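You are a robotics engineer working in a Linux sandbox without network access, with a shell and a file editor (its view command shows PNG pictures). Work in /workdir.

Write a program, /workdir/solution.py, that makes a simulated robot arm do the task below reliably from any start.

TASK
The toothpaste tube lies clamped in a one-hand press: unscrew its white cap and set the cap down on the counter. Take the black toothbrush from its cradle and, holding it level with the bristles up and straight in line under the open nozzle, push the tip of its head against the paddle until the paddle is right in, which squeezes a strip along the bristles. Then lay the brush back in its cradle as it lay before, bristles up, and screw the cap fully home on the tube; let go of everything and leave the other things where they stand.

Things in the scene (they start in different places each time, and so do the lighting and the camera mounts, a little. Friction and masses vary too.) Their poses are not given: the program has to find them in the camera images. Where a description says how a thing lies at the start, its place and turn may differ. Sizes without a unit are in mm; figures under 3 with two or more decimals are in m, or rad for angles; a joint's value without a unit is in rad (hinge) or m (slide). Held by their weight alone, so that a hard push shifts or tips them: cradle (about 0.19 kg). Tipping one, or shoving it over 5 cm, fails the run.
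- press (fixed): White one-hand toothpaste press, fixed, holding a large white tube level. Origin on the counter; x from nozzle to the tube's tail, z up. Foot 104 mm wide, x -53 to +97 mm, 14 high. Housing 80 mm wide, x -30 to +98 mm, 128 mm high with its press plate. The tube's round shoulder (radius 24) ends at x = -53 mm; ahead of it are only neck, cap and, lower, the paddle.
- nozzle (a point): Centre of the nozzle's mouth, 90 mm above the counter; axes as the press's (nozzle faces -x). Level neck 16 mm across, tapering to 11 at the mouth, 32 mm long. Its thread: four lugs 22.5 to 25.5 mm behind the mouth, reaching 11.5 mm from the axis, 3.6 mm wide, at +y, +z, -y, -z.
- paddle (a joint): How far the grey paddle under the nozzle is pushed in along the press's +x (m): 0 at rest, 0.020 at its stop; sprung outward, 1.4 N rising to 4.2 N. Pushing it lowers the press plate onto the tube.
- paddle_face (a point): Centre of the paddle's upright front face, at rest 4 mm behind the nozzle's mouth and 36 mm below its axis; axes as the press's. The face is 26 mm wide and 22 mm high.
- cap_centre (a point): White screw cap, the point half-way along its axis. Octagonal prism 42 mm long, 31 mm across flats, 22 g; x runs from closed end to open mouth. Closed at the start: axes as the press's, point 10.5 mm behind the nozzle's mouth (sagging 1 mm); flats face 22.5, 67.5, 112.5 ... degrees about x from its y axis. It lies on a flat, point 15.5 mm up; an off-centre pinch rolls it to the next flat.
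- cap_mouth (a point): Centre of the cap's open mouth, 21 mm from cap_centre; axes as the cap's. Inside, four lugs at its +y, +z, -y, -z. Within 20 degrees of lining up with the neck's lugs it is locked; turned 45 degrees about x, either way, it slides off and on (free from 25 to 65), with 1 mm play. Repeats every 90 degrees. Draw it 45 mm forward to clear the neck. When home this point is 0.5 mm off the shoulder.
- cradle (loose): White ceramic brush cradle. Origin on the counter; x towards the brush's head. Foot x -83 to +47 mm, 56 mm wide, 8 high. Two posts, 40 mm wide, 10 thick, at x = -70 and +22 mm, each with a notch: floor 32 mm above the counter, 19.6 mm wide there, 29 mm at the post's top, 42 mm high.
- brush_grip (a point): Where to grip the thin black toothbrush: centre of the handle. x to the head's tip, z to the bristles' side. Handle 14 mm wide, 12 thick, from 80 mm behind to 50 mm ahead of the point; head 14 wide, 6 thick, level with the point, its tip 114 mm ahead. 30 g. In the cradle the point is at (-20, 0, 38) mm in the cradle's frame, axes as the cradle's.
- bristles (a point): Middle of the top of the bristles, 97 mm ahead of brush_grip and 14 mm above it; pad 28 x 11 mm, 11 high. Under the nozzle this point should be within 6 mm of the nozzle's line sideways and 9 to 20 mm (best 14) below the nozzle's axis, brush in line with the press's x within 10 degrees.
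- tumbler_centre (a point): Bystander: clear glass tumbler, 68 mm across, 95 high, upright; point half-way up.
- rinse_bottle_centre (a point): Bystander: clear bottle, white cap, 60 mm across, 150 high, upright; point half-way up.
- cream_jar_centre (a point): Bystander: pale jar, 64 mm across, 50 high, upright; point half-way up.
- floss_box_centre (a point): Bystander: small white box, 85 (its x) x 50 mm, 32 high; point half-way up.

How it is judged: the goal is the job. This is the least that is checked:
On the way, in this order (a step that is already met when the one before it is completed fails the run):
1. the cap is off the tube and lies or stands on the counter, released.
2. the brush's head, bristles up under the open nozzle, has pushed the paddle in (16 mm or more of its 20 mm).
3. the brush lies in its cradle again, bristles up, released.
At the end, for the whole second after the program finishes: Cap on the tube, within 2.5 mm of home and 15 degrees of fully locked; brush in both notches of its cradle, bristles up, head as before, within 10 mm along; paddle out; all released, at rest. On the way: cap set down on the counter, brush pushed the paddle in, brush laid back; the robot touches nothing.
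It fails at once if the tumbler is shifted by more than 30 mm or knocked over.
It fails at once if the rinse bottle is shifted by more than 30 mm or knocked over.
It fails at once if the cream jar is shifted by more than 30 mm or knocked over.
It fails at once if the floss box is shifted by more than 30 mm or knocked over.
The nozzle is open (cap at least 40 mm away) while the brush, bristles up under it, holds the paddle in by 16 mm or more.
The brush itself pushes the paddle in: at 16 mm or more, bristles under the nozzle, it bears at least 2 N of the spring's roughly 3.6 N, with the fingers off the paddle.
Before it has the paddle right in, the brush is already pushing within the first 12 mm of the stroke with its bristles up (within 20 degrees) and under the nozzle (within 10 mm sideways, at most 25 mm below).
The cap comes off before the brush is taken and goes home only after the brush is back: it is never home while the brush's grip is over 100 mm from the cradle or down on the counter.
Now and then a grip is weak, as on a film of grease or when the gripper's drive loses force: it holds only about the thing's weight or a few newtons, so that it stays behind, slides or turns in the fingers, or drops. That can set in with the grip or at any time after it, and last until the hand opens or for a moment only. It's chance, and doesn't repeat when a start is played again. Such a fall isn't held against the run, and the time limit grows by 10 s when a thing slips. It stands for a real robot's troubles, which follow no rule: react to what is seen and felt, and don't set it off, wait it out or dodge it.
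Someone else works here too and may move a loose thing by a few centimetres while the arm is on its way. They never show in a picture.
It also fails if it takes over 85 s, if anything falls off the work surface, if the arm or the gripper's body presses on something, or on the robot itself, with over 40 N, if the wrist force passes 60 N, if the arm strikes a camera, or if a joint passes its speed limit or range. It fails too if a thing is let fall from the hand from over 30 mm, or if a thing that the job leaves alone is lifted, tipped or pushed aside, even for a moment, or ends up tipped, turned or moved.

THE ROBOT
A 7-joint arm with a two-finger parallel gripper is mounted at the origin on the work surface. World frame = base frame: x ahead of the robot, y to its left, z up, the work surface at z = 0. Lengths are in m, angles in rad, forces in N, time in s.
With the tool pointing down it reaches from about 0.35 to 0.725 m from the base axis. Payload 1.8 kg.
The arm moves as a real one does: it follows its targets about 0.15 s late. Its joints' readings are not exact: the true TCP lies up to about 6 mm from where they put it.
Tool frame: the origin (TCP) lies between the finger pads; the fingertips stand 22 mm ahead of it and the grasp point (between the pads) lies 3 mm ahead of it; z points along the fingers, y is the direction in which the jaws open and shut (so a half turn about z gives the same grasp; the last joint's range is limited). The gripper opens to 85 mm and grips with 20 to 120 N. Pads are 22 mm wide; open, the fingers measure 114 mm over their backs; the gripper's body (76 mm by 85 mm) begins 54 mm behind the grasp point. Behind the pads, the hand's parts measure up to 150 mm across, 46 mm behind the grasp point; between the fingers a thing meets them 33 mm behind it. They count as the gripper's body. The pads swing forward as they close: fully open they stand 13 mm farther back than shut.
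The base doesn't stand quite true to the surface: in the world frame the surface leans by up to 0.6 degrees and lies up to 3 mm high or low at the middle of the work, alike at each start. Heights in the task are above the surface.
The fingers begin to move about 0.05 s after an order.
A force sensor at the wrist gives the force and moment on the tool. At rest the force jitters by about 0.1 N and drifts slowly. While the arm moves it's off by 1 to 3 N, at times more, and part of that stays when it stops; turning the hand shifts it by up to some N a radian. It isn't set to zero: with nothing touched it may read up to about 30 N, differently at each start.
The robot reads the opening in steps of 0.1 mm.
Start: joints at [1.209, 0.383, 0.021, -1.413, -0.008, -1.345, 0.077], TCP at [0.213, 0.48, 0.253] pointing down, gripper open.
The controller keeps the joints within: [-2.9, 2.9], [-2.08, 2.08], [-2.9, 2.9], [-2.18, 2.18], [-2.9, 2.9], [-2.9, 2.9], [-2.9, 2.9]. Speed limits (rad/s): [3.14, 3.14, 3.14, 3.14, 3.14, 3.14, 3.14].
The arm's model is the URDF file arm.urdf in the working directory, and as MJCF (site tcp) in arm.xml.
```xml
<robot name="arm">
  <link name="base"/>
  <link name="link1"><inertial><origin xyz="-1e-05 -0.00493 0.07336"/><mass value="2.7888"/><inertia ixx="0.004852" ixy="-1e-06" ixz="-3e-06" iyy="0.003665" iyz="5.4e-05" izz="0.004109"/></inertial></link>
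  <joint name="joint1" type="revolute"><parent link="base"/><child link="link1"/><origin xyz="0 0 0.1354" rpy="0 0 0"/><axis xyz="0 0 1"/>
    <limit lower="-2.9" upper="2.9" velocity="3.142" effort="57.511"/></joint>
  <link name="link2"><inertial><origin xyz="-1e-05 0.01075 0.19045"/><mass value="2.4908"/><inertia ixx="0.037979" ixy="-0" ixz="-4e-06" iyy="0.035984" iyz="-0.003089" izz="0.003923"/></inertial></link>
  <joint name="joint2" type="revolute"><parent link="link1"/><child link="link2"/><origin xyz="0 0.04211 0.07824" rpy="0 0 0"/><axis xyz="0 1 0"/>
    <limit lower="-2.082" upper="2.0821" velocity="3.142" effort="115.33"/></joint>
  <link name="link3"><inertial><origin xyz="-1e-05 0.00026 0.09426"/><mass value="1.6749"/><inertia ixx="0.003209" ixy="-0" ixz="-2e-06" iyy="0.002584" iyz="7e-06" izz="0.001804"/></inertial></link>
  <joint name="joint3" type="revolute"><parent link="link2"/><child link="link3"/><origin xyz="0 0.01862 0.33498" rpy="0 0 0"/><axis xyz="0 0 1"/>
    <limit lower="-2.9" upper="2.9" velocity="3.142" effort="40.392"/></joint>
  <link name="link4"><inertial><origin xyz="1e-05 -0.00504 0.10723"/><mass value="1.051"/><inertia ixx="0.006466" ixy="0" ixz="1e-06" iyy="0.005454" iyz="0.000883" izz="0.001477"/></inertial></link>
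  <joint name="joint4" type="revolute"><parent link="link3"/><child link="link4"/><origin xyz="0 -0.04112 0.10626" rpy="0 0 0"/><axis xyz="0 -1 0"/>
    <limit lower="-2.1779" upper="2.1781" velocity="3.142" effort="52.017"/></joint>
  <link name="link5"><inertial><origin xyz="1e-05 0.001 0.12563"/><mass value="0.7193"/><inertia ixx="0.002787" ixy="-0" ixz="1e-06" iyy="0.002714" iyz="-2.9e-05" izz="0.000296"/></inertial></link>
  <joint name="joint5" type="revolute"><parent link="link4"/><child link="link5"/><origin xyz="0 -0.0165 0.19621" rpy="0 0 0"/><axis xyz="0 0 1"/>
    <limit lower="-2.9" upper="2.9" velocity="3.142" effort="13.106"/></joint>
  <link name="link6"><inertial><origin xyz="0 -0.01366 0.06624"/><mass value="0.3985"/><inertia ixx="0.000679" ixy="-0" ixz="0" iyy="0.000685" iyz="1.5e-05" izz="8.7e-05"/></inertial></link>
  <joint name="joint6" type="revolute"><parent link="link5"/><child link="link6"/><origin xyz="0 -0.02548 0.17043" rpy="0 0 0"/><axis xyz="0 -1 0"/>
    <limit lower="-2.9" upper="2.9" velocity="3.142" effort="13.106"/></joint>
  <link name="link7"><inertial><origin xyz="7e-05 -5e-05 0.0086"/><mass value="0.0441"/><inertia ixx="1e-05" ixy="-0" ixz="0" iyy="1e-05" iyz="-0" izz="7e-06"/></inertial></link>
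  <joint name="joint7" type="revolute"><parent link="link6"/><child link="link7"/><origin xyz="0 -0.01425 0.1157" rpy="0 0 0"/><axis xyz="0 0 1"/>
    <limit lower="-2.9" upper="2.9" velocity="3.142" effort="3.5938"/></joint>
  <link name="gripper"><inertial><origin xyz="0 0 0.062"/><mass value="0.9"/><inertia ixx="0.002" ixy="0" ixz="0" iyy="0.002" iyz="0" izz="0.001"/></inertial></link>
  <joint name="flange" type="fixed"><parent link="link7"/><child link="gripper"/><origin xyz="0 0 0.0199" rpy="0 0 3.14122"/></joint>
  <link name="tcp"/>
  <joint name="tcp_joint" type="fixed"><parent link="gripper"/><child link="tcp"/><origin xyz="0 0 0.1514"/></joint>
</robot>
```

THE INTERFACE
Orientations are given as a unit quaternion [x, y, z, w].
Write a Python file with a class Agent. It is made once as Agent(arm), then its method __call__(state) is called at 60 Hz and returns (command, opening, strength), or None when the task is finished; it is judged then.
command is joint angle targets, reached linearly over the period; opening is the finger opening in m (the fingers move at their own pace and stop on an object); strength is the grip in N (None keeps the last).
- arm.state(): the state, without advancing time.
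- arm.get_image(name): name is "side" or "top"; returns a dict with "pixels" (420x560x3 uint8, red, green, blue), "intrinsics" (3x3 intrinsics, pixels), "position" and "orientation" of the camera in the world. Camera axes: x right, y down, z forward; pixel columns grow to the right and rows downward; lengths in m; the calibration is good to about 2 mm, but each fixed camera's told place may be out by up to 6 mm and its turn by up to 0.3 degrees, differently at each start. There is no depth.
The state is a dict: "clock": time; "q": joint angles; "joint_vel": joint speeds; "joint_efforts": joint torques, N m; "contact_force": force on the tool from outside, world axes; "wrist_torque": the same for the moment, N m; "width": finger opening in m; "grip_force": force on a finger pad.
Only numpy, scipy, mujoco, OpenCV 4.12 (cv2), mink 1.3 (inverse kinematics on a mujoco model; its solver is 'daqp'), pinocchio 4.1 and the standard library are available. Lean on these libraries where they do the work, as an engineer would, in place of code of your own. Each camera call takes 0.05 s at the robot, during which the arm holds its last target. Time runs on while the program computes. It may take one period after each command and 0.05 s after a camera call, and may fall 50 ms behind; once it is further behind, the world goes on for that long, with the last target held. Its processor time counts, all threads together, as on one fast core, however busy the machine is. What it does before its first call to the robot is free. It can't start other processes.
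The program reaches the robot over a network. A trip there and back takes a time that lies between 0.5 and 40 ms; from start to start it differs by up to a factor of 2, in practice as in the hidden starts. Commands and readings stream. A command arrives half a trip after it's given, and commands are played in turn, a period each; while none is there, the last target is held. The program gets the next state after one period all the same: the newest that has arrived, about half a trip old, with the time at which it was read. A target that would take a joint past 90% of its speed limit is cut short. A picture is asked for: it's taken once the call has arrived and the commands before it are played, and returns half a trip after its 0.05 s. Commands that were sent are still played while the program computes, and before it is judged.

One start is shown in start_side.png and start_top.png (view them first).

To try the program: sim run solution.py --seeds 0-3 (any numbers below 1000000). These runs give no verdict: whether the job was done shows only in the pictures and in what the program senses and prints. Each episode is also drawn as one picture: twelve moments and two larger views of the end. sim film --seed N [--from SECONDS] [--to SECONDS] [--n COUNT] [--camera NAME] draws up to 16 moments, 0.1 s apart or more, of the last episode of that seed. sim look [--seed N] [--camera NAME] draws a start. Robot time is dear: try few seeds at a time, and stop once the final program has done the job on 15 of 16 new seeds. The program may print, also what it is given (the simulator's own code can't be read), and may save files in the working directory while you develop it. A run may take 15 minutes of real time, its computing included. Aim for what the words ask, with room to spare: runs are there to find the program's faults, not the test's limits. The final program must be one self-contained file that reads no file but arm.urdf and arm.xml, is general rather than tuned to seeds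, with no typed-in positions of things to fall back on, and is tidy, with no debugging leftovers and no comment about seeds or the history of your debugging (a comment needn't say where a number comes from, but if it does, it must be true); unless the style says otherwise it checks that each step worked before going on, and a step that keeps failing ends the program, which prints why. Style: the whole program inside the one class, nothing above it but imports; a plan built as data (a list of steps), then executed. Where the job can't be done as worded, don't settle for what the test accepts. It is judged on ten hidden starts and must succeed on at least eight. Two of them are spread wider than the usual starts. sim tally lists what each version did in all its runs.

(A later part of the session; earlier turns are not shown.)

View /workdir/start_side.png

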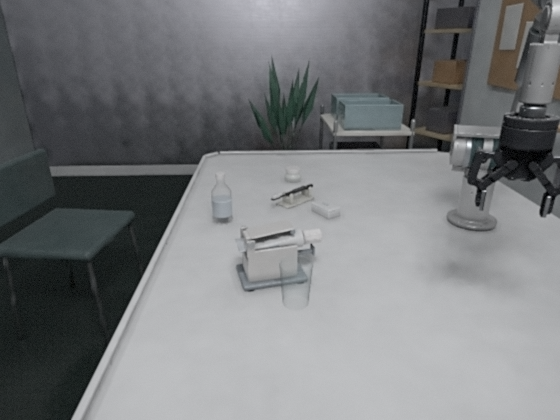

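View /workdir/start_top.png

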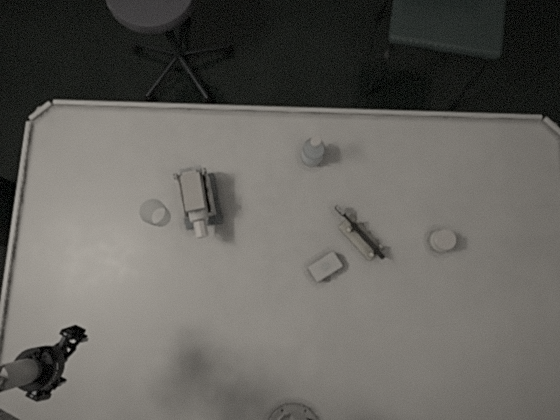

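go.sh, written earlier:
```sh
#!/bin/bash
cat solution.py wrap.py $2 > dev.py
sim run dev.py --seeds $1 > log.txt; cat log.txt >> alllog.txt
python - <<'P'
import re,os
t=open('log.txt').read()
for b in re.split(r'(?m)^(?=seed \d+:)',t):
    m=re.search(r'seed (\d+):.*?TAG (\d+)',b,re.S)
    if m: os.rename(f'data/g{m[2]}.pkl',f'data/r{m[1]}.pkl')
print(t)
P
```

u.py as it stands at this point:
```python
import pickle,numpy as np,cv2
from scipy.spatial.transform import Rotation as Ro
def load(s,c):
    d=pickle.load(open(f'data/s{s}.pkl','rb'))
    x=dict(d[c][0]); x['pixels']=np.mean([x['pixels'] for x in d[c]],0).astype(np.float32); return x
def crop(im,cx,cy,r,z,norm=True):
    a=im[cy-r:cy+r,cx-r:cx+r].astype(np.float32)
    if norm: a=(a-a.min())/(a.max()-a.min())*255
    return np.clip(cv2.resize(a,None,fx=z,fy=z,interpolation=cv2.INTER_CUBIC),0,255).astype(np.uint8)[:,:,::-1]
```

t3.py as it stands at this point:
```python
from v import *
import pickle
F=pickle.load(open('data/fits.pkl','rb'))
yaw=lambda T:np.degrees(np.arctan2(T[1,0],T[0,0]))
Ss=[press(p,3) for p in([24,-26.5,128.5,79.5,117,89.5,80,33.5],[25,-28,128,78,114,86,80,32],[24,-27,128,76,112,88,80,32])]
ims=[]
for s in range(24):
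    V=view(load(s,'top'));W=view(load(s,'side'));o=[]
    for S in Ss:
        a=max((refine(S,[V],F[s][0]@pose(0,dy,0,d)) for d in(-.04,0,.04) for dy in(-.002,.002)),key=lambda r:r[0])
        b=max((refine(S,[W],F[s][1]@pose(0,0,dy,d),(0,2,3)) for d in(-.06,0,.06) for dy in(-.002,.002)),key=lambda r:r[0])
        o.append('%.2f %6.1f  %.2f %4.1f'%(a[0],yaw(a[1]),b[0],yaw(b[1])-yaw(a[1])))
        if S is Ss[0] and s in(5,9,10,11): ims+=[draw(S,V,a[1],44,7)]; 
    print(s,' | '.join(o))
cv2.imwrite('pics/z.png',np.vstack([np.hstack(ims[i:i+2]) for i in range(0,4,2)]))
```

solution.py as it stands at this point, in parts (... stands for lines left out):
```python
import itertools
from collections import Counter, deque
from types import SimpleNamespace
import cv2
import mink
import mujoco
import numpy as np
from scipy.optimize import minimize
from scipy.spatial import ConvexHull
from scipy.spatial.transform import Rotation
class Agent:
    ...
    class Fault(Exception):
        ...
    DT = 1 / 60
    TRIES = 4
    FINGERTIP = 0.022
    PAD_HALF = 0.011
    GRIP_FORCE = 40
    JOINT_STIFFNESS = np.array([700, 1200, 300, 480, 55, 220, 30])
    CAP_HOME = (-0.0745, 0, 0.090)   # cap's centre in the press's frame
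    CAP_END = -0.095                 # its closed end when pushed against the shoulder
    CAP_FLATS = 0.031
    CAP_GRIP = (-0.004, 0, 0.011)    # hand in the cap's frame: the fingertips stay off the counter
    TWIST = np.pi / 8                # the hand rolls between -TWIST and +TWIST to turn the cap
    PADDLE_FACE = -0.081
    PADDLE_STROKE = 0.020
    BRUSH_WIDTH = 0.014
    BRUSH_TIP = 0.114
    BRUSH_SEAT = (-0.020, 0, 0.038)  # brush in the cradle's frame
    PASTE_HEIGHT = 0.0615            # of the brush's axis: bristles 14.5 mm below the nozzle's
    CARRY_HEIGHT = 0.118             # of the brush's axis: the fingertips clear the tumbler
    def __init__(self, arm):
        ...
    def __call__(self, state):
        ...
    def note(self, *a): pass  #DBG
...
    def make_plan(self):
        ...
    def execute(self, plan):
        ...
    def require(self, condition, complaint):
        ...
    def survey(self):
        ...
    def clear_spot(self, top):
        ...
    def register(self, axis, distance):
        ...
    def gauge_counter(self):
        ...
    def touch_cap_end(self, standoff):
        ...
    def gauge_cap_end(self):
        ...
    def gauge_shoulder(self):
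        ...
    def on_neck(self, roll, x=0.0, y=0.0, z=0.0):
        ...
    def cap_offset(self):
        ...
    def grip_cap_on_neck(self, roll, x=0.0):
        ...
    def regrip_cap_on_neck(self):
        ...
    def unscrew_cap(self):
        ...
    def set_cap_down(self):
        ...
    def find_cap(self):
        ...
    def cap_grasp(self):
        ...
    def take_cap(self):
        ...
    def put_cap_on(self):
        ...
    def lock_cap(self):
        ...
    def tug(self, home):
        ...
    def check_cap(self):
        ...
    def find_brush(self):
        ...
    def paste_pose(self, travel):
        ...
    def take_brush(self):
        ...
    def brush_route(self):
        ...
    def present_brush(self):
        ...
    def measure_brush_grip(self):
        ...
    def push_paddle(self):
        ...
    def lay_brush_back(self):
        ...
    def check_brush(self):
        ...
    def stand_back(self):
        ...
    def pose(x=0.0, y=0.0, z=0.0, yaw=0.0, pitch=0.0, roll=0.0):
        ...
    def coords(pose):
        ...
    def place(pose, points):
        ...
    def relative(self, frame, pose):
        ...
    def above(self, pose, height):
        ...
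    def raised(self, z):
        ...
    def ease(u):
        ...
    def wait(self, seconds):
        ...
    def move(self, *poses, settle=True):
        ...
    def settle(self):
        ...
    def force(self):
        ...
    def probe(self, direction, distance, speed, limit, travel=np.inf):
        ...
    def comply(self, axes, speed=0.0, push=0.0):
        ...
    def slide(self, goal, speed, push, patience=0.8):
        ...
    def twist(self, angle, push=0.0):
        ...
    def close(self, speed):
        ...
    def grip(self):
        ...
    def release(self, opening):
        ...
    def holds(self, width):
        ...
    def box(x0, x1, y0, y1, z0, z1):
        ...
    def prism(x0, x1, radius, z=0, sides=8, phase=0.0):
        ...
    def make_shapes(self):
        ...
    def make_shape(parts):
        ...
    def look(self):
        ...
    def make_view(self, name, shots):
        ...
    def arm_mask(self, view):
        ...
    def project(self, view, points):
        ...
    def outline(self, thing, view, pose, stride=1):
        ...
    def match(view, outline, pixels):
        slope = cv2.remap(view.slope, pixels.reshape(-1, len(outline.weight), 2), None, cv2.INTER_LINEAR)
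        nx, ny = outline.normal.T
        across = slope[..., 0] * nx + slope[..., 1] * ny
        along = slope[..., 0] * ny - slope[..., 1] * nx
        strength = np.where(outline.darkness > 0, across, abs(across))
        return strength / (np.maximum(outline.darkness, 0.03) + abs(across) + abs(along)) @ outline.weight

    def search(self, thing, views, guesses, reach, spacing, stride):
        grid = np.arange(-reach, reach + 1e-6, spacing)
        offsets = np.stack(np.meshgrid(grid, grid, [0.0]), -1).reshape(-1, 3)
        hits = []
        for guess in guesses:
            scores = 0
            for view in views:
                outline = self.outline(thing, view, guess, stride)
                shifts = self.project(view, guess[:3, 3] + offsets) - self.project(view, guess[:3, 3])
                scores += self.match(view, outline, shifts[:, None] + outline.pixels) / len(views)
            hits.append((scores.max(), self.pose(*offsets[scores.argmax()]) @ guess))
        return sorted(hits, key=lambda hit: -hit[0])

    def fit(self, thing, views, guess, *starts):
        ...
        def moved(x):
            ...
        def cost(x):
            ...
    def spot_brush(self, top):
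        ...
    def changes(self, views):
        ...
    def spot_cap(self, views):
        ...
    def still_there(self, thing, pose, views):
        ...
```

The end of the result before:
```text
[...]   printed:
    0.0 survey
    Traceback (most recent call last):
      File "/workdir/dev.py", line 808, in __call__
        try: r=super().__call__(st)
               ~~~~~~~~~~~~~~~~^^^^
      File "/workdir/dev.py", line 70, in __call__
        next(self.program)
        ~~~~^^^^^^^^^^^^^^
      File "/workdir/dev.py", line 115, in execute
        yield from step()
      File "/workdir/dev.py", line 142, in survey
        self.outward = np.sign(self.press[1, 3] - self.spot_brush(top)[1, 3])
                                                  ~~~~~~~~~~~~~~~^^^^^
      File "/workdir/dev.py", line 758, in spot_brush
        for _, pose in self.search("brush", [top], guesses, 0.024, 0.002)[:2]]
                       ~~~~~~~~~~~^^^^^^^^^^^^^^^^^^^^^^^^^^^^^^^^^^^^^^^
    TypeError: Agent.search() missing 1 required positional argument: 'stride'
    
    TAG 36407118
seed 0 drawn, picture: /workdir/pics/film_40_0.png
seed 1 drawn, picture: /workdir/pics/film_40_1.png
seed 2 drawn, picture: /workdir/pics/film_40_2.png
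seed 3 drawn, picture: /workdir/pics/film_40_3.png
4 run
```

```bash
cd /workdir; sed -i 's/reach, spacing, stride):/reach, spacing, stride=1):/' solution.py; cat > off.py <<'E'
import pickle,numpy as np,cv2,time
from solution import Agent
def fmt(s,x):
    if isinstance(x,np.ndarray) and x.shape==(4,4): return str((s.coords(x)*[1e3,1e3,1e3,57.3,57.3,57.3]).round(1).tolist())
    if isinstance(x,np.ndarray): return str(x.round(2).tolist())
    if isinstance(x,(float,np.floating)): return '%.3f'%x
    if isinstance(x,(tuple,list)): return '('+' '.join(fmt(s,y) for y in x)+')'
    return str(x)
class A(Agent):
    def note(s,*a): print(*[fmt(s,x) for x in a],end=' ')
if __name__=='__main__':
  ims=[]
  for s in range(24):
    d=pickle.load(open(f'data/s{s}.pkl','rb'))
    class Arm:
        def get_image(_,n): return d[n].pop()
    a=A(Arm()); print(s,end=' ')
    for i in range(2): a(d['state'])
    print()
    v=a.make_view('top',d['top'][:2]); im=d['top'][0]['pixels'].copy(); im[v.hidden]//=2
    im[np.linalg.norm(cv2.GaussianBlur(v.slope,(0,0),1.),axis=2)>.018]=(255,0,0)
    cv2.circle(im,np.int32(a.project(v,a.park[:3,3])).tolist(),8,(0,0,255),2); ims.append(im[110:,60:520])
  cv2.imwrite('pics/z.png',np.vstack([np.hstack(ims[i:i+4]) for i in range(0,24,4)]))
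E
OMP_NUM_THREADS=1 python off.py; ./go.sh 0-2
```

View /workdir/pics/z.png

```text
0 survey  spot brush (0.372 0.279)  press 0.603 [660.7, 138.5, 0.0, -20.1, 0.0, 0.0] park [515.6, 266.0, 0.0, -20.1, 0.0, 0.0] gauge_counter 
1 survey  spot brush (0.353 0.280)  press 0.591 [574.7, -296.0, 0.0, 19.4, 0.0, 0.0] park [371.6, -441.7, 0.0, 19.4, 0.0, 0.0] gauge_counter 
2 survey  spot brush (0.404 0.357)  press 0.593 [644.8, 269.8, 0.0, -17.4, 0.0, 0.0] park [452.7, 392.7, 0.0, -17.4, 0.0, 0.0] gauge_counter 
3 survey  spot brush (0.388 0.303)  press 0.576 [631.3, -270.2, 0.0, 3.3, 0.0, 0.0] park [365.8, -355.5, 0.0, 3.3, 0.0, 0.0] gauge_counter 
4 survey  spot brush (0.329 0.273)  press 0.523 [648.5, 130.0, 0.0, -17.4, 0.0, 0.0] park [497.7, 250.8, 0.0, -17.4, 0.0, 0.0] gauge_counter 
5 survey  spot brush (0.351 0.260)  press 0.560 [527.3, -285.5, 0.0, -9.1, 0.0, 0.0] park [338.5, -326.3, 0.0, -9.1, 0.0, 0.0] gauge_counter 
6 survey  spot brush (0.301 0.247)  press 0.529 [568.5, 250.9, 0.0, -5.4, 0.0, 0.0] park [395.9, 337.6, 0.0, -5.4, 0.0, 0.0] gauge_counter 
7 survey  spot brush (0.316 0.241)  press 0.571 [509.7, -228.9, 0.0, -11.0, 0.0, 0.0] park [265.1, -334.1, 0.0, -11.0, 0.0, 0.0] gauge_counter 
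8 survey  spot brush (0.409 0.320)  press 0.513 [527.8, 188.1, 0.0, 11.5, 0.0, 0.0] park [337.5, 221.0, 0.0, 11.5, 0.0, 0.0] gauge_counter 
9 survey  spot brush (0.365 0.310)  press 0.551 [538.4, -234.3, 0.0, 11.3, 0.0, 0.0] park [375.7, -338.4, 0.0, 11.3, 0.0, 0.0] gauge_counter 
10 survey  spot brush (0.360 0.278)  press 0.557 [618.8, 94.9, 0.0, -14.3, 0.0, 0.0] park [461.7, 207.3, 0.0, -14.3, 0.0, 0.0] gauge_counter 
11 survey  spot brush (0.286 0.368)  press 0.558 [530.3, 290.4, 0.0, -20.3, 0.0, 0.0] park [376.2, 421.8, 0.0, -20.3, 0.0, 0.0] gauge_counter 
12 survey  spot brush (0.338 0.257)  press 0.601 [504.7, -181.7, 0.0, -12.7, 0.0, 0.0] park [323.5, -212.7, 0.0, -12.7, 0.0, 0.0] gauge_counter 
13 survey  spot brush (0.339 0.252)  press 0.564 [540.5, -267.0, 0.0, -10.1, 0.0, 0.0] park [351.1, -304.6, 0.0, -10.1, 0.0, 0.0] gauge_counter 
14 survey  spot brush (0.337 0.299)  press 0.612 [532.8, -108.7, 0.0, 15.7, 0.0, 0.0] park [378.4, -224.7, 0.0, 15.7, 0.0, 0.0] gauge_counter 
15 survey  spot brush (0.266 0.144)  press 0.553 [569.5, 105.1, 0.0, -19.3, 0.0, 0.0] park [388.9, 285.0, 0.0, -19.3, 0.0, 0.0] gauge_counter 
16 survey  spot brush (0.365 0.306)  press 0.576 [704.6, -118.3, 0.0, -6.8, 0.0, 0.0] park [517.6, -166.6, 0.0, -6.8, 0.0, 0.0] gauge_counter 
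17 survey  spot brush (0.341 0.256)  press 0.586 [591.7, 210.3, 0.0, -5.9, 0.0, 0.0] park [419.8, 298.4, 0.0, -5.9, 0.0, 0.0] gauge_counter 
18 survey  spot brush (0.367 0.308)  press 0.597 [558.4, -132.3, 0.0, -18.2, 0.0, 0.0] park [365.6, -142.4, 0.0, -18.2, 0.0, 0.0] gauge_counter 
19 survey  spot brush (0.356 0.260)  press 0.575 [681.3, -92.5, 0.0, -17.6, 0.0, 0.0] park [488.6, -104.8, 0.0, -17.6, 0.0, 0.0] gauge_counter 
20 survey  spot brush (0.359 0.331)  press 0.577 [520.8, -166.6, 0.0, 1.3, 0.0, 0.0] park [342.5, -240.8, 0.0, 1.3, 0.0, 0.0] gauge_counter 
21 survey  spot brush (0.313 0.242)  press 0.591 [687.0, 152.8, 0.0, -17.5, 0.0, 0.0] park [523.8, 267.1, 0.0, -17.5, 0.0, 0.0] gauge_counter 
22 survey  spot brush (0.333 0.280)  press 0.578 [613.0, -130.0, 0.0, 6.7, 0.0, 0.0] park [389.7, -287.0, 0.0, 6.7, 0.0, 0.0] gauge_counter 
23 survey  spot brush (0.349 0.295)  press 0.584 [643.0, 258.8, 0.0, -16.3, 0.0, 0.0] park [371.9, 400.5, 0.0, -16.3, 0.0, 0.0] gauge_counter 
seed 0: ran (72.93 s, 1.75 s of it while the program computed)
  peaks (forces smoothed over 0.04 s; joint_speed as a share of its limit): {'wrist_N': 12.86, 'joint_speed': 0.72}
  printed:
    0.0 survey
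    0.3  spot brush (0.3734 0.2786)
    0.3  press 0.6039 [660.7, 138.4, 0.0, -20.1, 0.0, 0.0] park [515.8, 266.0, 0.0, -20.1, 0.0, 0.0]
    0.3 gauge_counter
    5.3  register 2 0.0033
    5.3 gauge_cap_end
    8.6  register 0 -0.0024
    8.6 gauge_shoulder
    11.3  register 1 -0.0070
    11.3  width 0.0478
    11.6 unscrew_cap
    14.0  gripped 0.0301 44.7384 [-0.19, 0.4, -0.82]
    17.7  drawn [-52.35, 1.54, -2.16] 43.8112 0.0301
    18.1 set_cap_down
    20.4  deeper 0.0004 [1.1, -0.84] 43.8112
    22.1 find_brush
    22.4  spot brush (0.3650 0.2716)
    22.4  brush [568.8, -208.7, 41.3, 21.3, 0.0, 0.0]
    22.4 take_brush
    25.1  still brush 0.2186 [2.5, 1.5, 0.0, 0.2, 0.0, 0.0] 0.2185 [2.9, 1.9, 0.0, 0.2, 0.0, 0.0]
    26.8  gripped 0.0130 43.4859 [-0.08, -0.22, 1.15]
    26.8 push_paddle
    29.9  in hand 0.2946 [-0.1, 0.0, 0.7, -0.0, 1.2, 0.0] 43.1834
    33.0  pushed [21.48, 1.34, -0.78, -4.59, 9.24, 2.94] [-8.28, -1.48, 1.59] 43.1834
    34.9  in hand 0.3029 [-0.4, 0.0, 0.2, 0.0, -0.1, 0.0] 43.1186
    34.9 lay_brush_back
    37.6  still cradle 0.2117 [4.7, 9.1, 0.0, -1.5, 0.0, 0.0] 0.2114 [5.4, 10.3, 0.0, -0.8, 0.0, 0.0]
    39.3  laid 0.0014 43.1186
    41.0 find_cap
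    41.2  spot cap 0.4297 [0.2, 1.1, 0.0, 1.0, 0.0, 0.0]
    43.8 check_brush
    44.0  spot brush (0.3472 0.2733)
    44.0  brush error [0.95, -1.54, 0.0, 27.38, 0.0, 0.0]
    44.0 take_cap
    44.3  still cap 0.1732 [-1.0, 10.0, 0.0, -4.7, 0.0, 0.0] 0.2345 [47.2, 1.9, 0.0, 11.6, 0.0, 0.0]
    46.0  gripped 0.0301 43.1125
    46.0 put_cap_on
    put_cap_on: the cap slipped or does not go onto the neck; trying again.
    48.0 set_cap_down
    51.1  deeper -0.0058 [1.1, -0.84] 8.1121
    52.8 stand_back
    54.8 find_cap
    55.0  spot cap 0.4317 [1.0, 2.4, 0.0, 1.9, 0.0, 0.0]
    57.2 take_cap
    57.5  still cap 0.1734 [-1.6, 8.0, 0.0, -6.7, 0.0, 0.0] 0.2260 [46.0, 0.5, 0.0, 12.5, 0.0, 0.0]
    59.2  gripped 0.0301 42.9626
    59.2 put_cap_on
    62.7  on [-11.83, 0.86, -0.79] 0.0301 42.6247
    62.7 lock_cap
    63.9  home [0.3, 0.82, -1.21] [-6.25, -1.34, 3.09]
    65.7  turned [0.57, -0.08, -0.22] 0.0301 42.3716
    66.7  tug [-1.58, -0.18, 1.35] [6.91, 3.12, -3.9]
    68.2  locked [0.55, 1.51, 0.35] [-5.38, -0.67, -0.8] 0.0301 -21.9183
    69.2 check_cap
    71.5  final 0.4580 [3.94, -0.0, 0.0, 0.0, 0.0, 0.0]
    Done: brush pasted and back in its cradle, cap locked.
    TAG 35706913
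seed 1: stopped at 58.73 s: joint 7 passed its speed limit (58.73 s, 1.78 s of it while the program computed)
  peaks (forces smoothed over 0.04 s; joint_speed as a share of its limit): {'wrist_N': 21.81, 'joint_speed': 1.18}
  printed:
    0.0 survey
    0.3  spot brush (0.3567 0.2799)
    0.3  press 0.5894 [575.3, -296.0, 0.0, 19.0, 0.0, 0.0] park [371.1, -440.1, 0.0, 19.0, 0.0, 0.0]
    0.3 gauge_counter
    6.0  register 2 0.0001
    6.0 gauge_cap_end
    9.6  register 0 -0.0011
    9.6 gauge_shoulder
    12.3  register 1 -0.0133
    12.3  width 0.0468
    12.6 unscrew_cap
    15.3  gripped 0.0311 39.6181 [0.37, 0.08, -0.75]
    18.7  drawn [-52.07, -6.75, -0.03] 39.4659 0.0309
    19.1 set_cap_down
    21.6  deeper 0.0003 [0.16, -0.77] 39.4659
    23.3 find_brush
    23.6  spot brush (0.3557 0.2830)
    23.6  brush [601.7, 164.4, 38.1, -8.5, 0.0, 0.0]
    23.6 take_brush
    26.6  still brush 0.1937 [-0.7, -8.1, 0.0, 1.5, 0.0, 0.0] 0.1937 [-0.9, -8.1, 0.0, 1.5, 0.0, 0.0]
    28.3  gripped 0.0132 43.0103 [0.13, 0.1, 0.93]
    28.3 push_paddle
    31.3  in hand 0.2317 [4.0, 0.0, 3.1, 0.0, 0.0, 0.0] 42.8183
    34.3  pushed [21.16, -2.15, 0.28, 2.45, 12.24, -3.6] [-8.34, -0.42, 1.38] 42.8094
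    36.4  in hand 0.2430 [0.1, 0.0, 0.5, 0.0, 0.3, -0.0] 42.7978
    36.4 lay_brush_back
    39.4  still cradle 0.2978 [-1.2, -4.9, 0.0, 0.4, 0.0, 0.0] 0.2980 [-1.2, -5.0, 0.0, 0.3, 0.0, 0.0]
    40.9  laid 0.0037 42.7978
    42.6 find_cap
    42.9  spot cap 0.4881 [5.5, 9.0, 0.0, -1.9, 0.0, 0.0]
    45.8 check_brush
    46.1  spot brush (0.3542 0.2992)
    46.1  brush error [-3.82, -1.68, 0.0, 9.61, 0.0, 0.0]
    46.1 take_cap
    46.4  still cap 0.2900 [2.8, 7.7, 0.0, 7.6, 0.0, 0.0] 0.2905 [3.4, 8.8, 0.0, 7.3, 0.0, 0.0]
    48.2  gripped 0.0301 43.1395
    48.2 put_cap_on
    51.8  on [-11.99, 0.29, -0.84] 0.0301 42.8194
    51.8 lock_cap
    53.5  home [6.01, 0.07, 0.11] [-5.35, 0.58, -0.37]
    55.3  turned [5.07, 1.13, 1.44] 0.0301 42.5058
    56.6  tug [3.14, 1.16, 1.66] [10.13, -5.35, -4.81]
    58.5  locked [5.29, -0.21, 0.46] [-3.0, 1.33, 0.02] 0.0301 -22.5716
seed 2: ran (62.22 s, 1.69 s of it while the program computed)
  peaks (forces smoothed over 0.04 s; joint_speed as a share of its limit): {'wrist_N': 11.68, 'joint_speed': 0.55}
  printed:
    0.0 survey
    0.3  spot brush (0.4036 0.3555)
    0.3  press 0.5916 [644.9, 270.0, 0.0, -17.4, 0.0, 0.0] park [453.0, 393.2, 0.0, -17.4, 0.0, 0.0]
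    0.3 gauge_counter
    5.2  register 2 0.0041
    5.2 gauge_cap_end
    8.5  register 0 -0.0030
    8.5 gauge_shoulder
    11.3  register 1 -0.0073
    11.3  width 0.0478
    11.5 unscrew_cap
    14.0  gripped 0.0301 43.9966 [-0.17, 0.32, -0.77]
    17.7  drawn [-52.33, -0.97, -2.54] 43.4522 0.0301
    18.1 set_cap_down
    20.4  deeper 0.0005 [-0.0, -0.74] 43.4522
    22.1 find_brush
    22.4  spot brush (0.4061 0.3553)
    22.4  brush [596.4, -129.7, 42.1, -41.0, 0.0, 0.0]
    22.4 take_brush
    25.5  still brush 0.1998 [-1.6, 3.8, 0.0, 0.2, 0.0, 0.0] 0.1998 [-1.4, 3.8, 0.0, 0.1, 0.0, 0.0]
    27.2  WEAK at grip
    28.4  gripped 0.0130 43.4882 [0.15, 0.37, 1.64]
    28.4 push_paddle
    31.4  in hand 0.3040 [-3.5, -0.0, 0.5, -0.0, 1.0, -0.0] 43.2125
    34.5  pushed [19.67, 1.79, -0.84, -5.14, 12.82, 3.77] [-8.11, -1.01, 1.47] 43.2125
    36.5  in hand 0.3062 [-0.3, -0.0, 0.1, 0.0, -0.1, -0.0] 43.1263
    36.5 lay_brush_back
    39.4  still cradle 0.1841 [5.2, -2.7, 0.0, 1.5, 0.0, 0.0] 0.1876 [-6.1, 10.8, 0.0, 0.6, 0.0, 0.0]
    41.1  laid 0.0005 43.1263
    42.8 find_cap
    43.0  spot cap 0.4674 [-0.8, 1.9, 0.0, 1.5, 0.0, 0.0]
    45.8 check_brush
    46.0  spot brush (0.4054 0.3415)
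    46.0  brush error [4.9, -0.7, 0.0, 12.47, 0.0, 0.0]
    46.0 take_cap
    46.3  still cap 0.1656 [-0.6, 7.4, 0.0, 0.2, 0.0, 0.0] 0.1750 [-1.1, 27.5, 0.0, 3.0, 0.0, 0.0]
    48.1  gripped 0.0301 42.9658
    48.1 put_cap_on
    51.6  on [-11.86, -0.98, -1.04] 0.0301 42.6273
    51.6 lock_cap
    52.8  home [-0.2, -0.27, -1.43] [-6.74, -0.73, 2.36]
    54.6  turned [-0.3, -0.5, 0.8] 0.0301 42.2955
    55.5  tug [-2.45, -0.31, 1.42] [6.21, 3.6, -1.49]
    57.4  locked [-0.44, 0.61, 1.65] [-6.83, -1.79, -0.23] 0.0301 -22.1207
    58.5 check_cap
    60.8  final 0.4762 [-0.47, 0.0, 0.0, -0.0, 0.0, 0.0]
    Done: brush pasted and back in its cradle, cap locked.
    TAG 34999241
seed 0 drawn, picture: /workdir/pics/film_43_0.png
seed 1 drawn, picture: /workdir/pics/film_43_1.png
seed 2 drawn, picture: /workdir/pics/film_43_2.png
3 run
```

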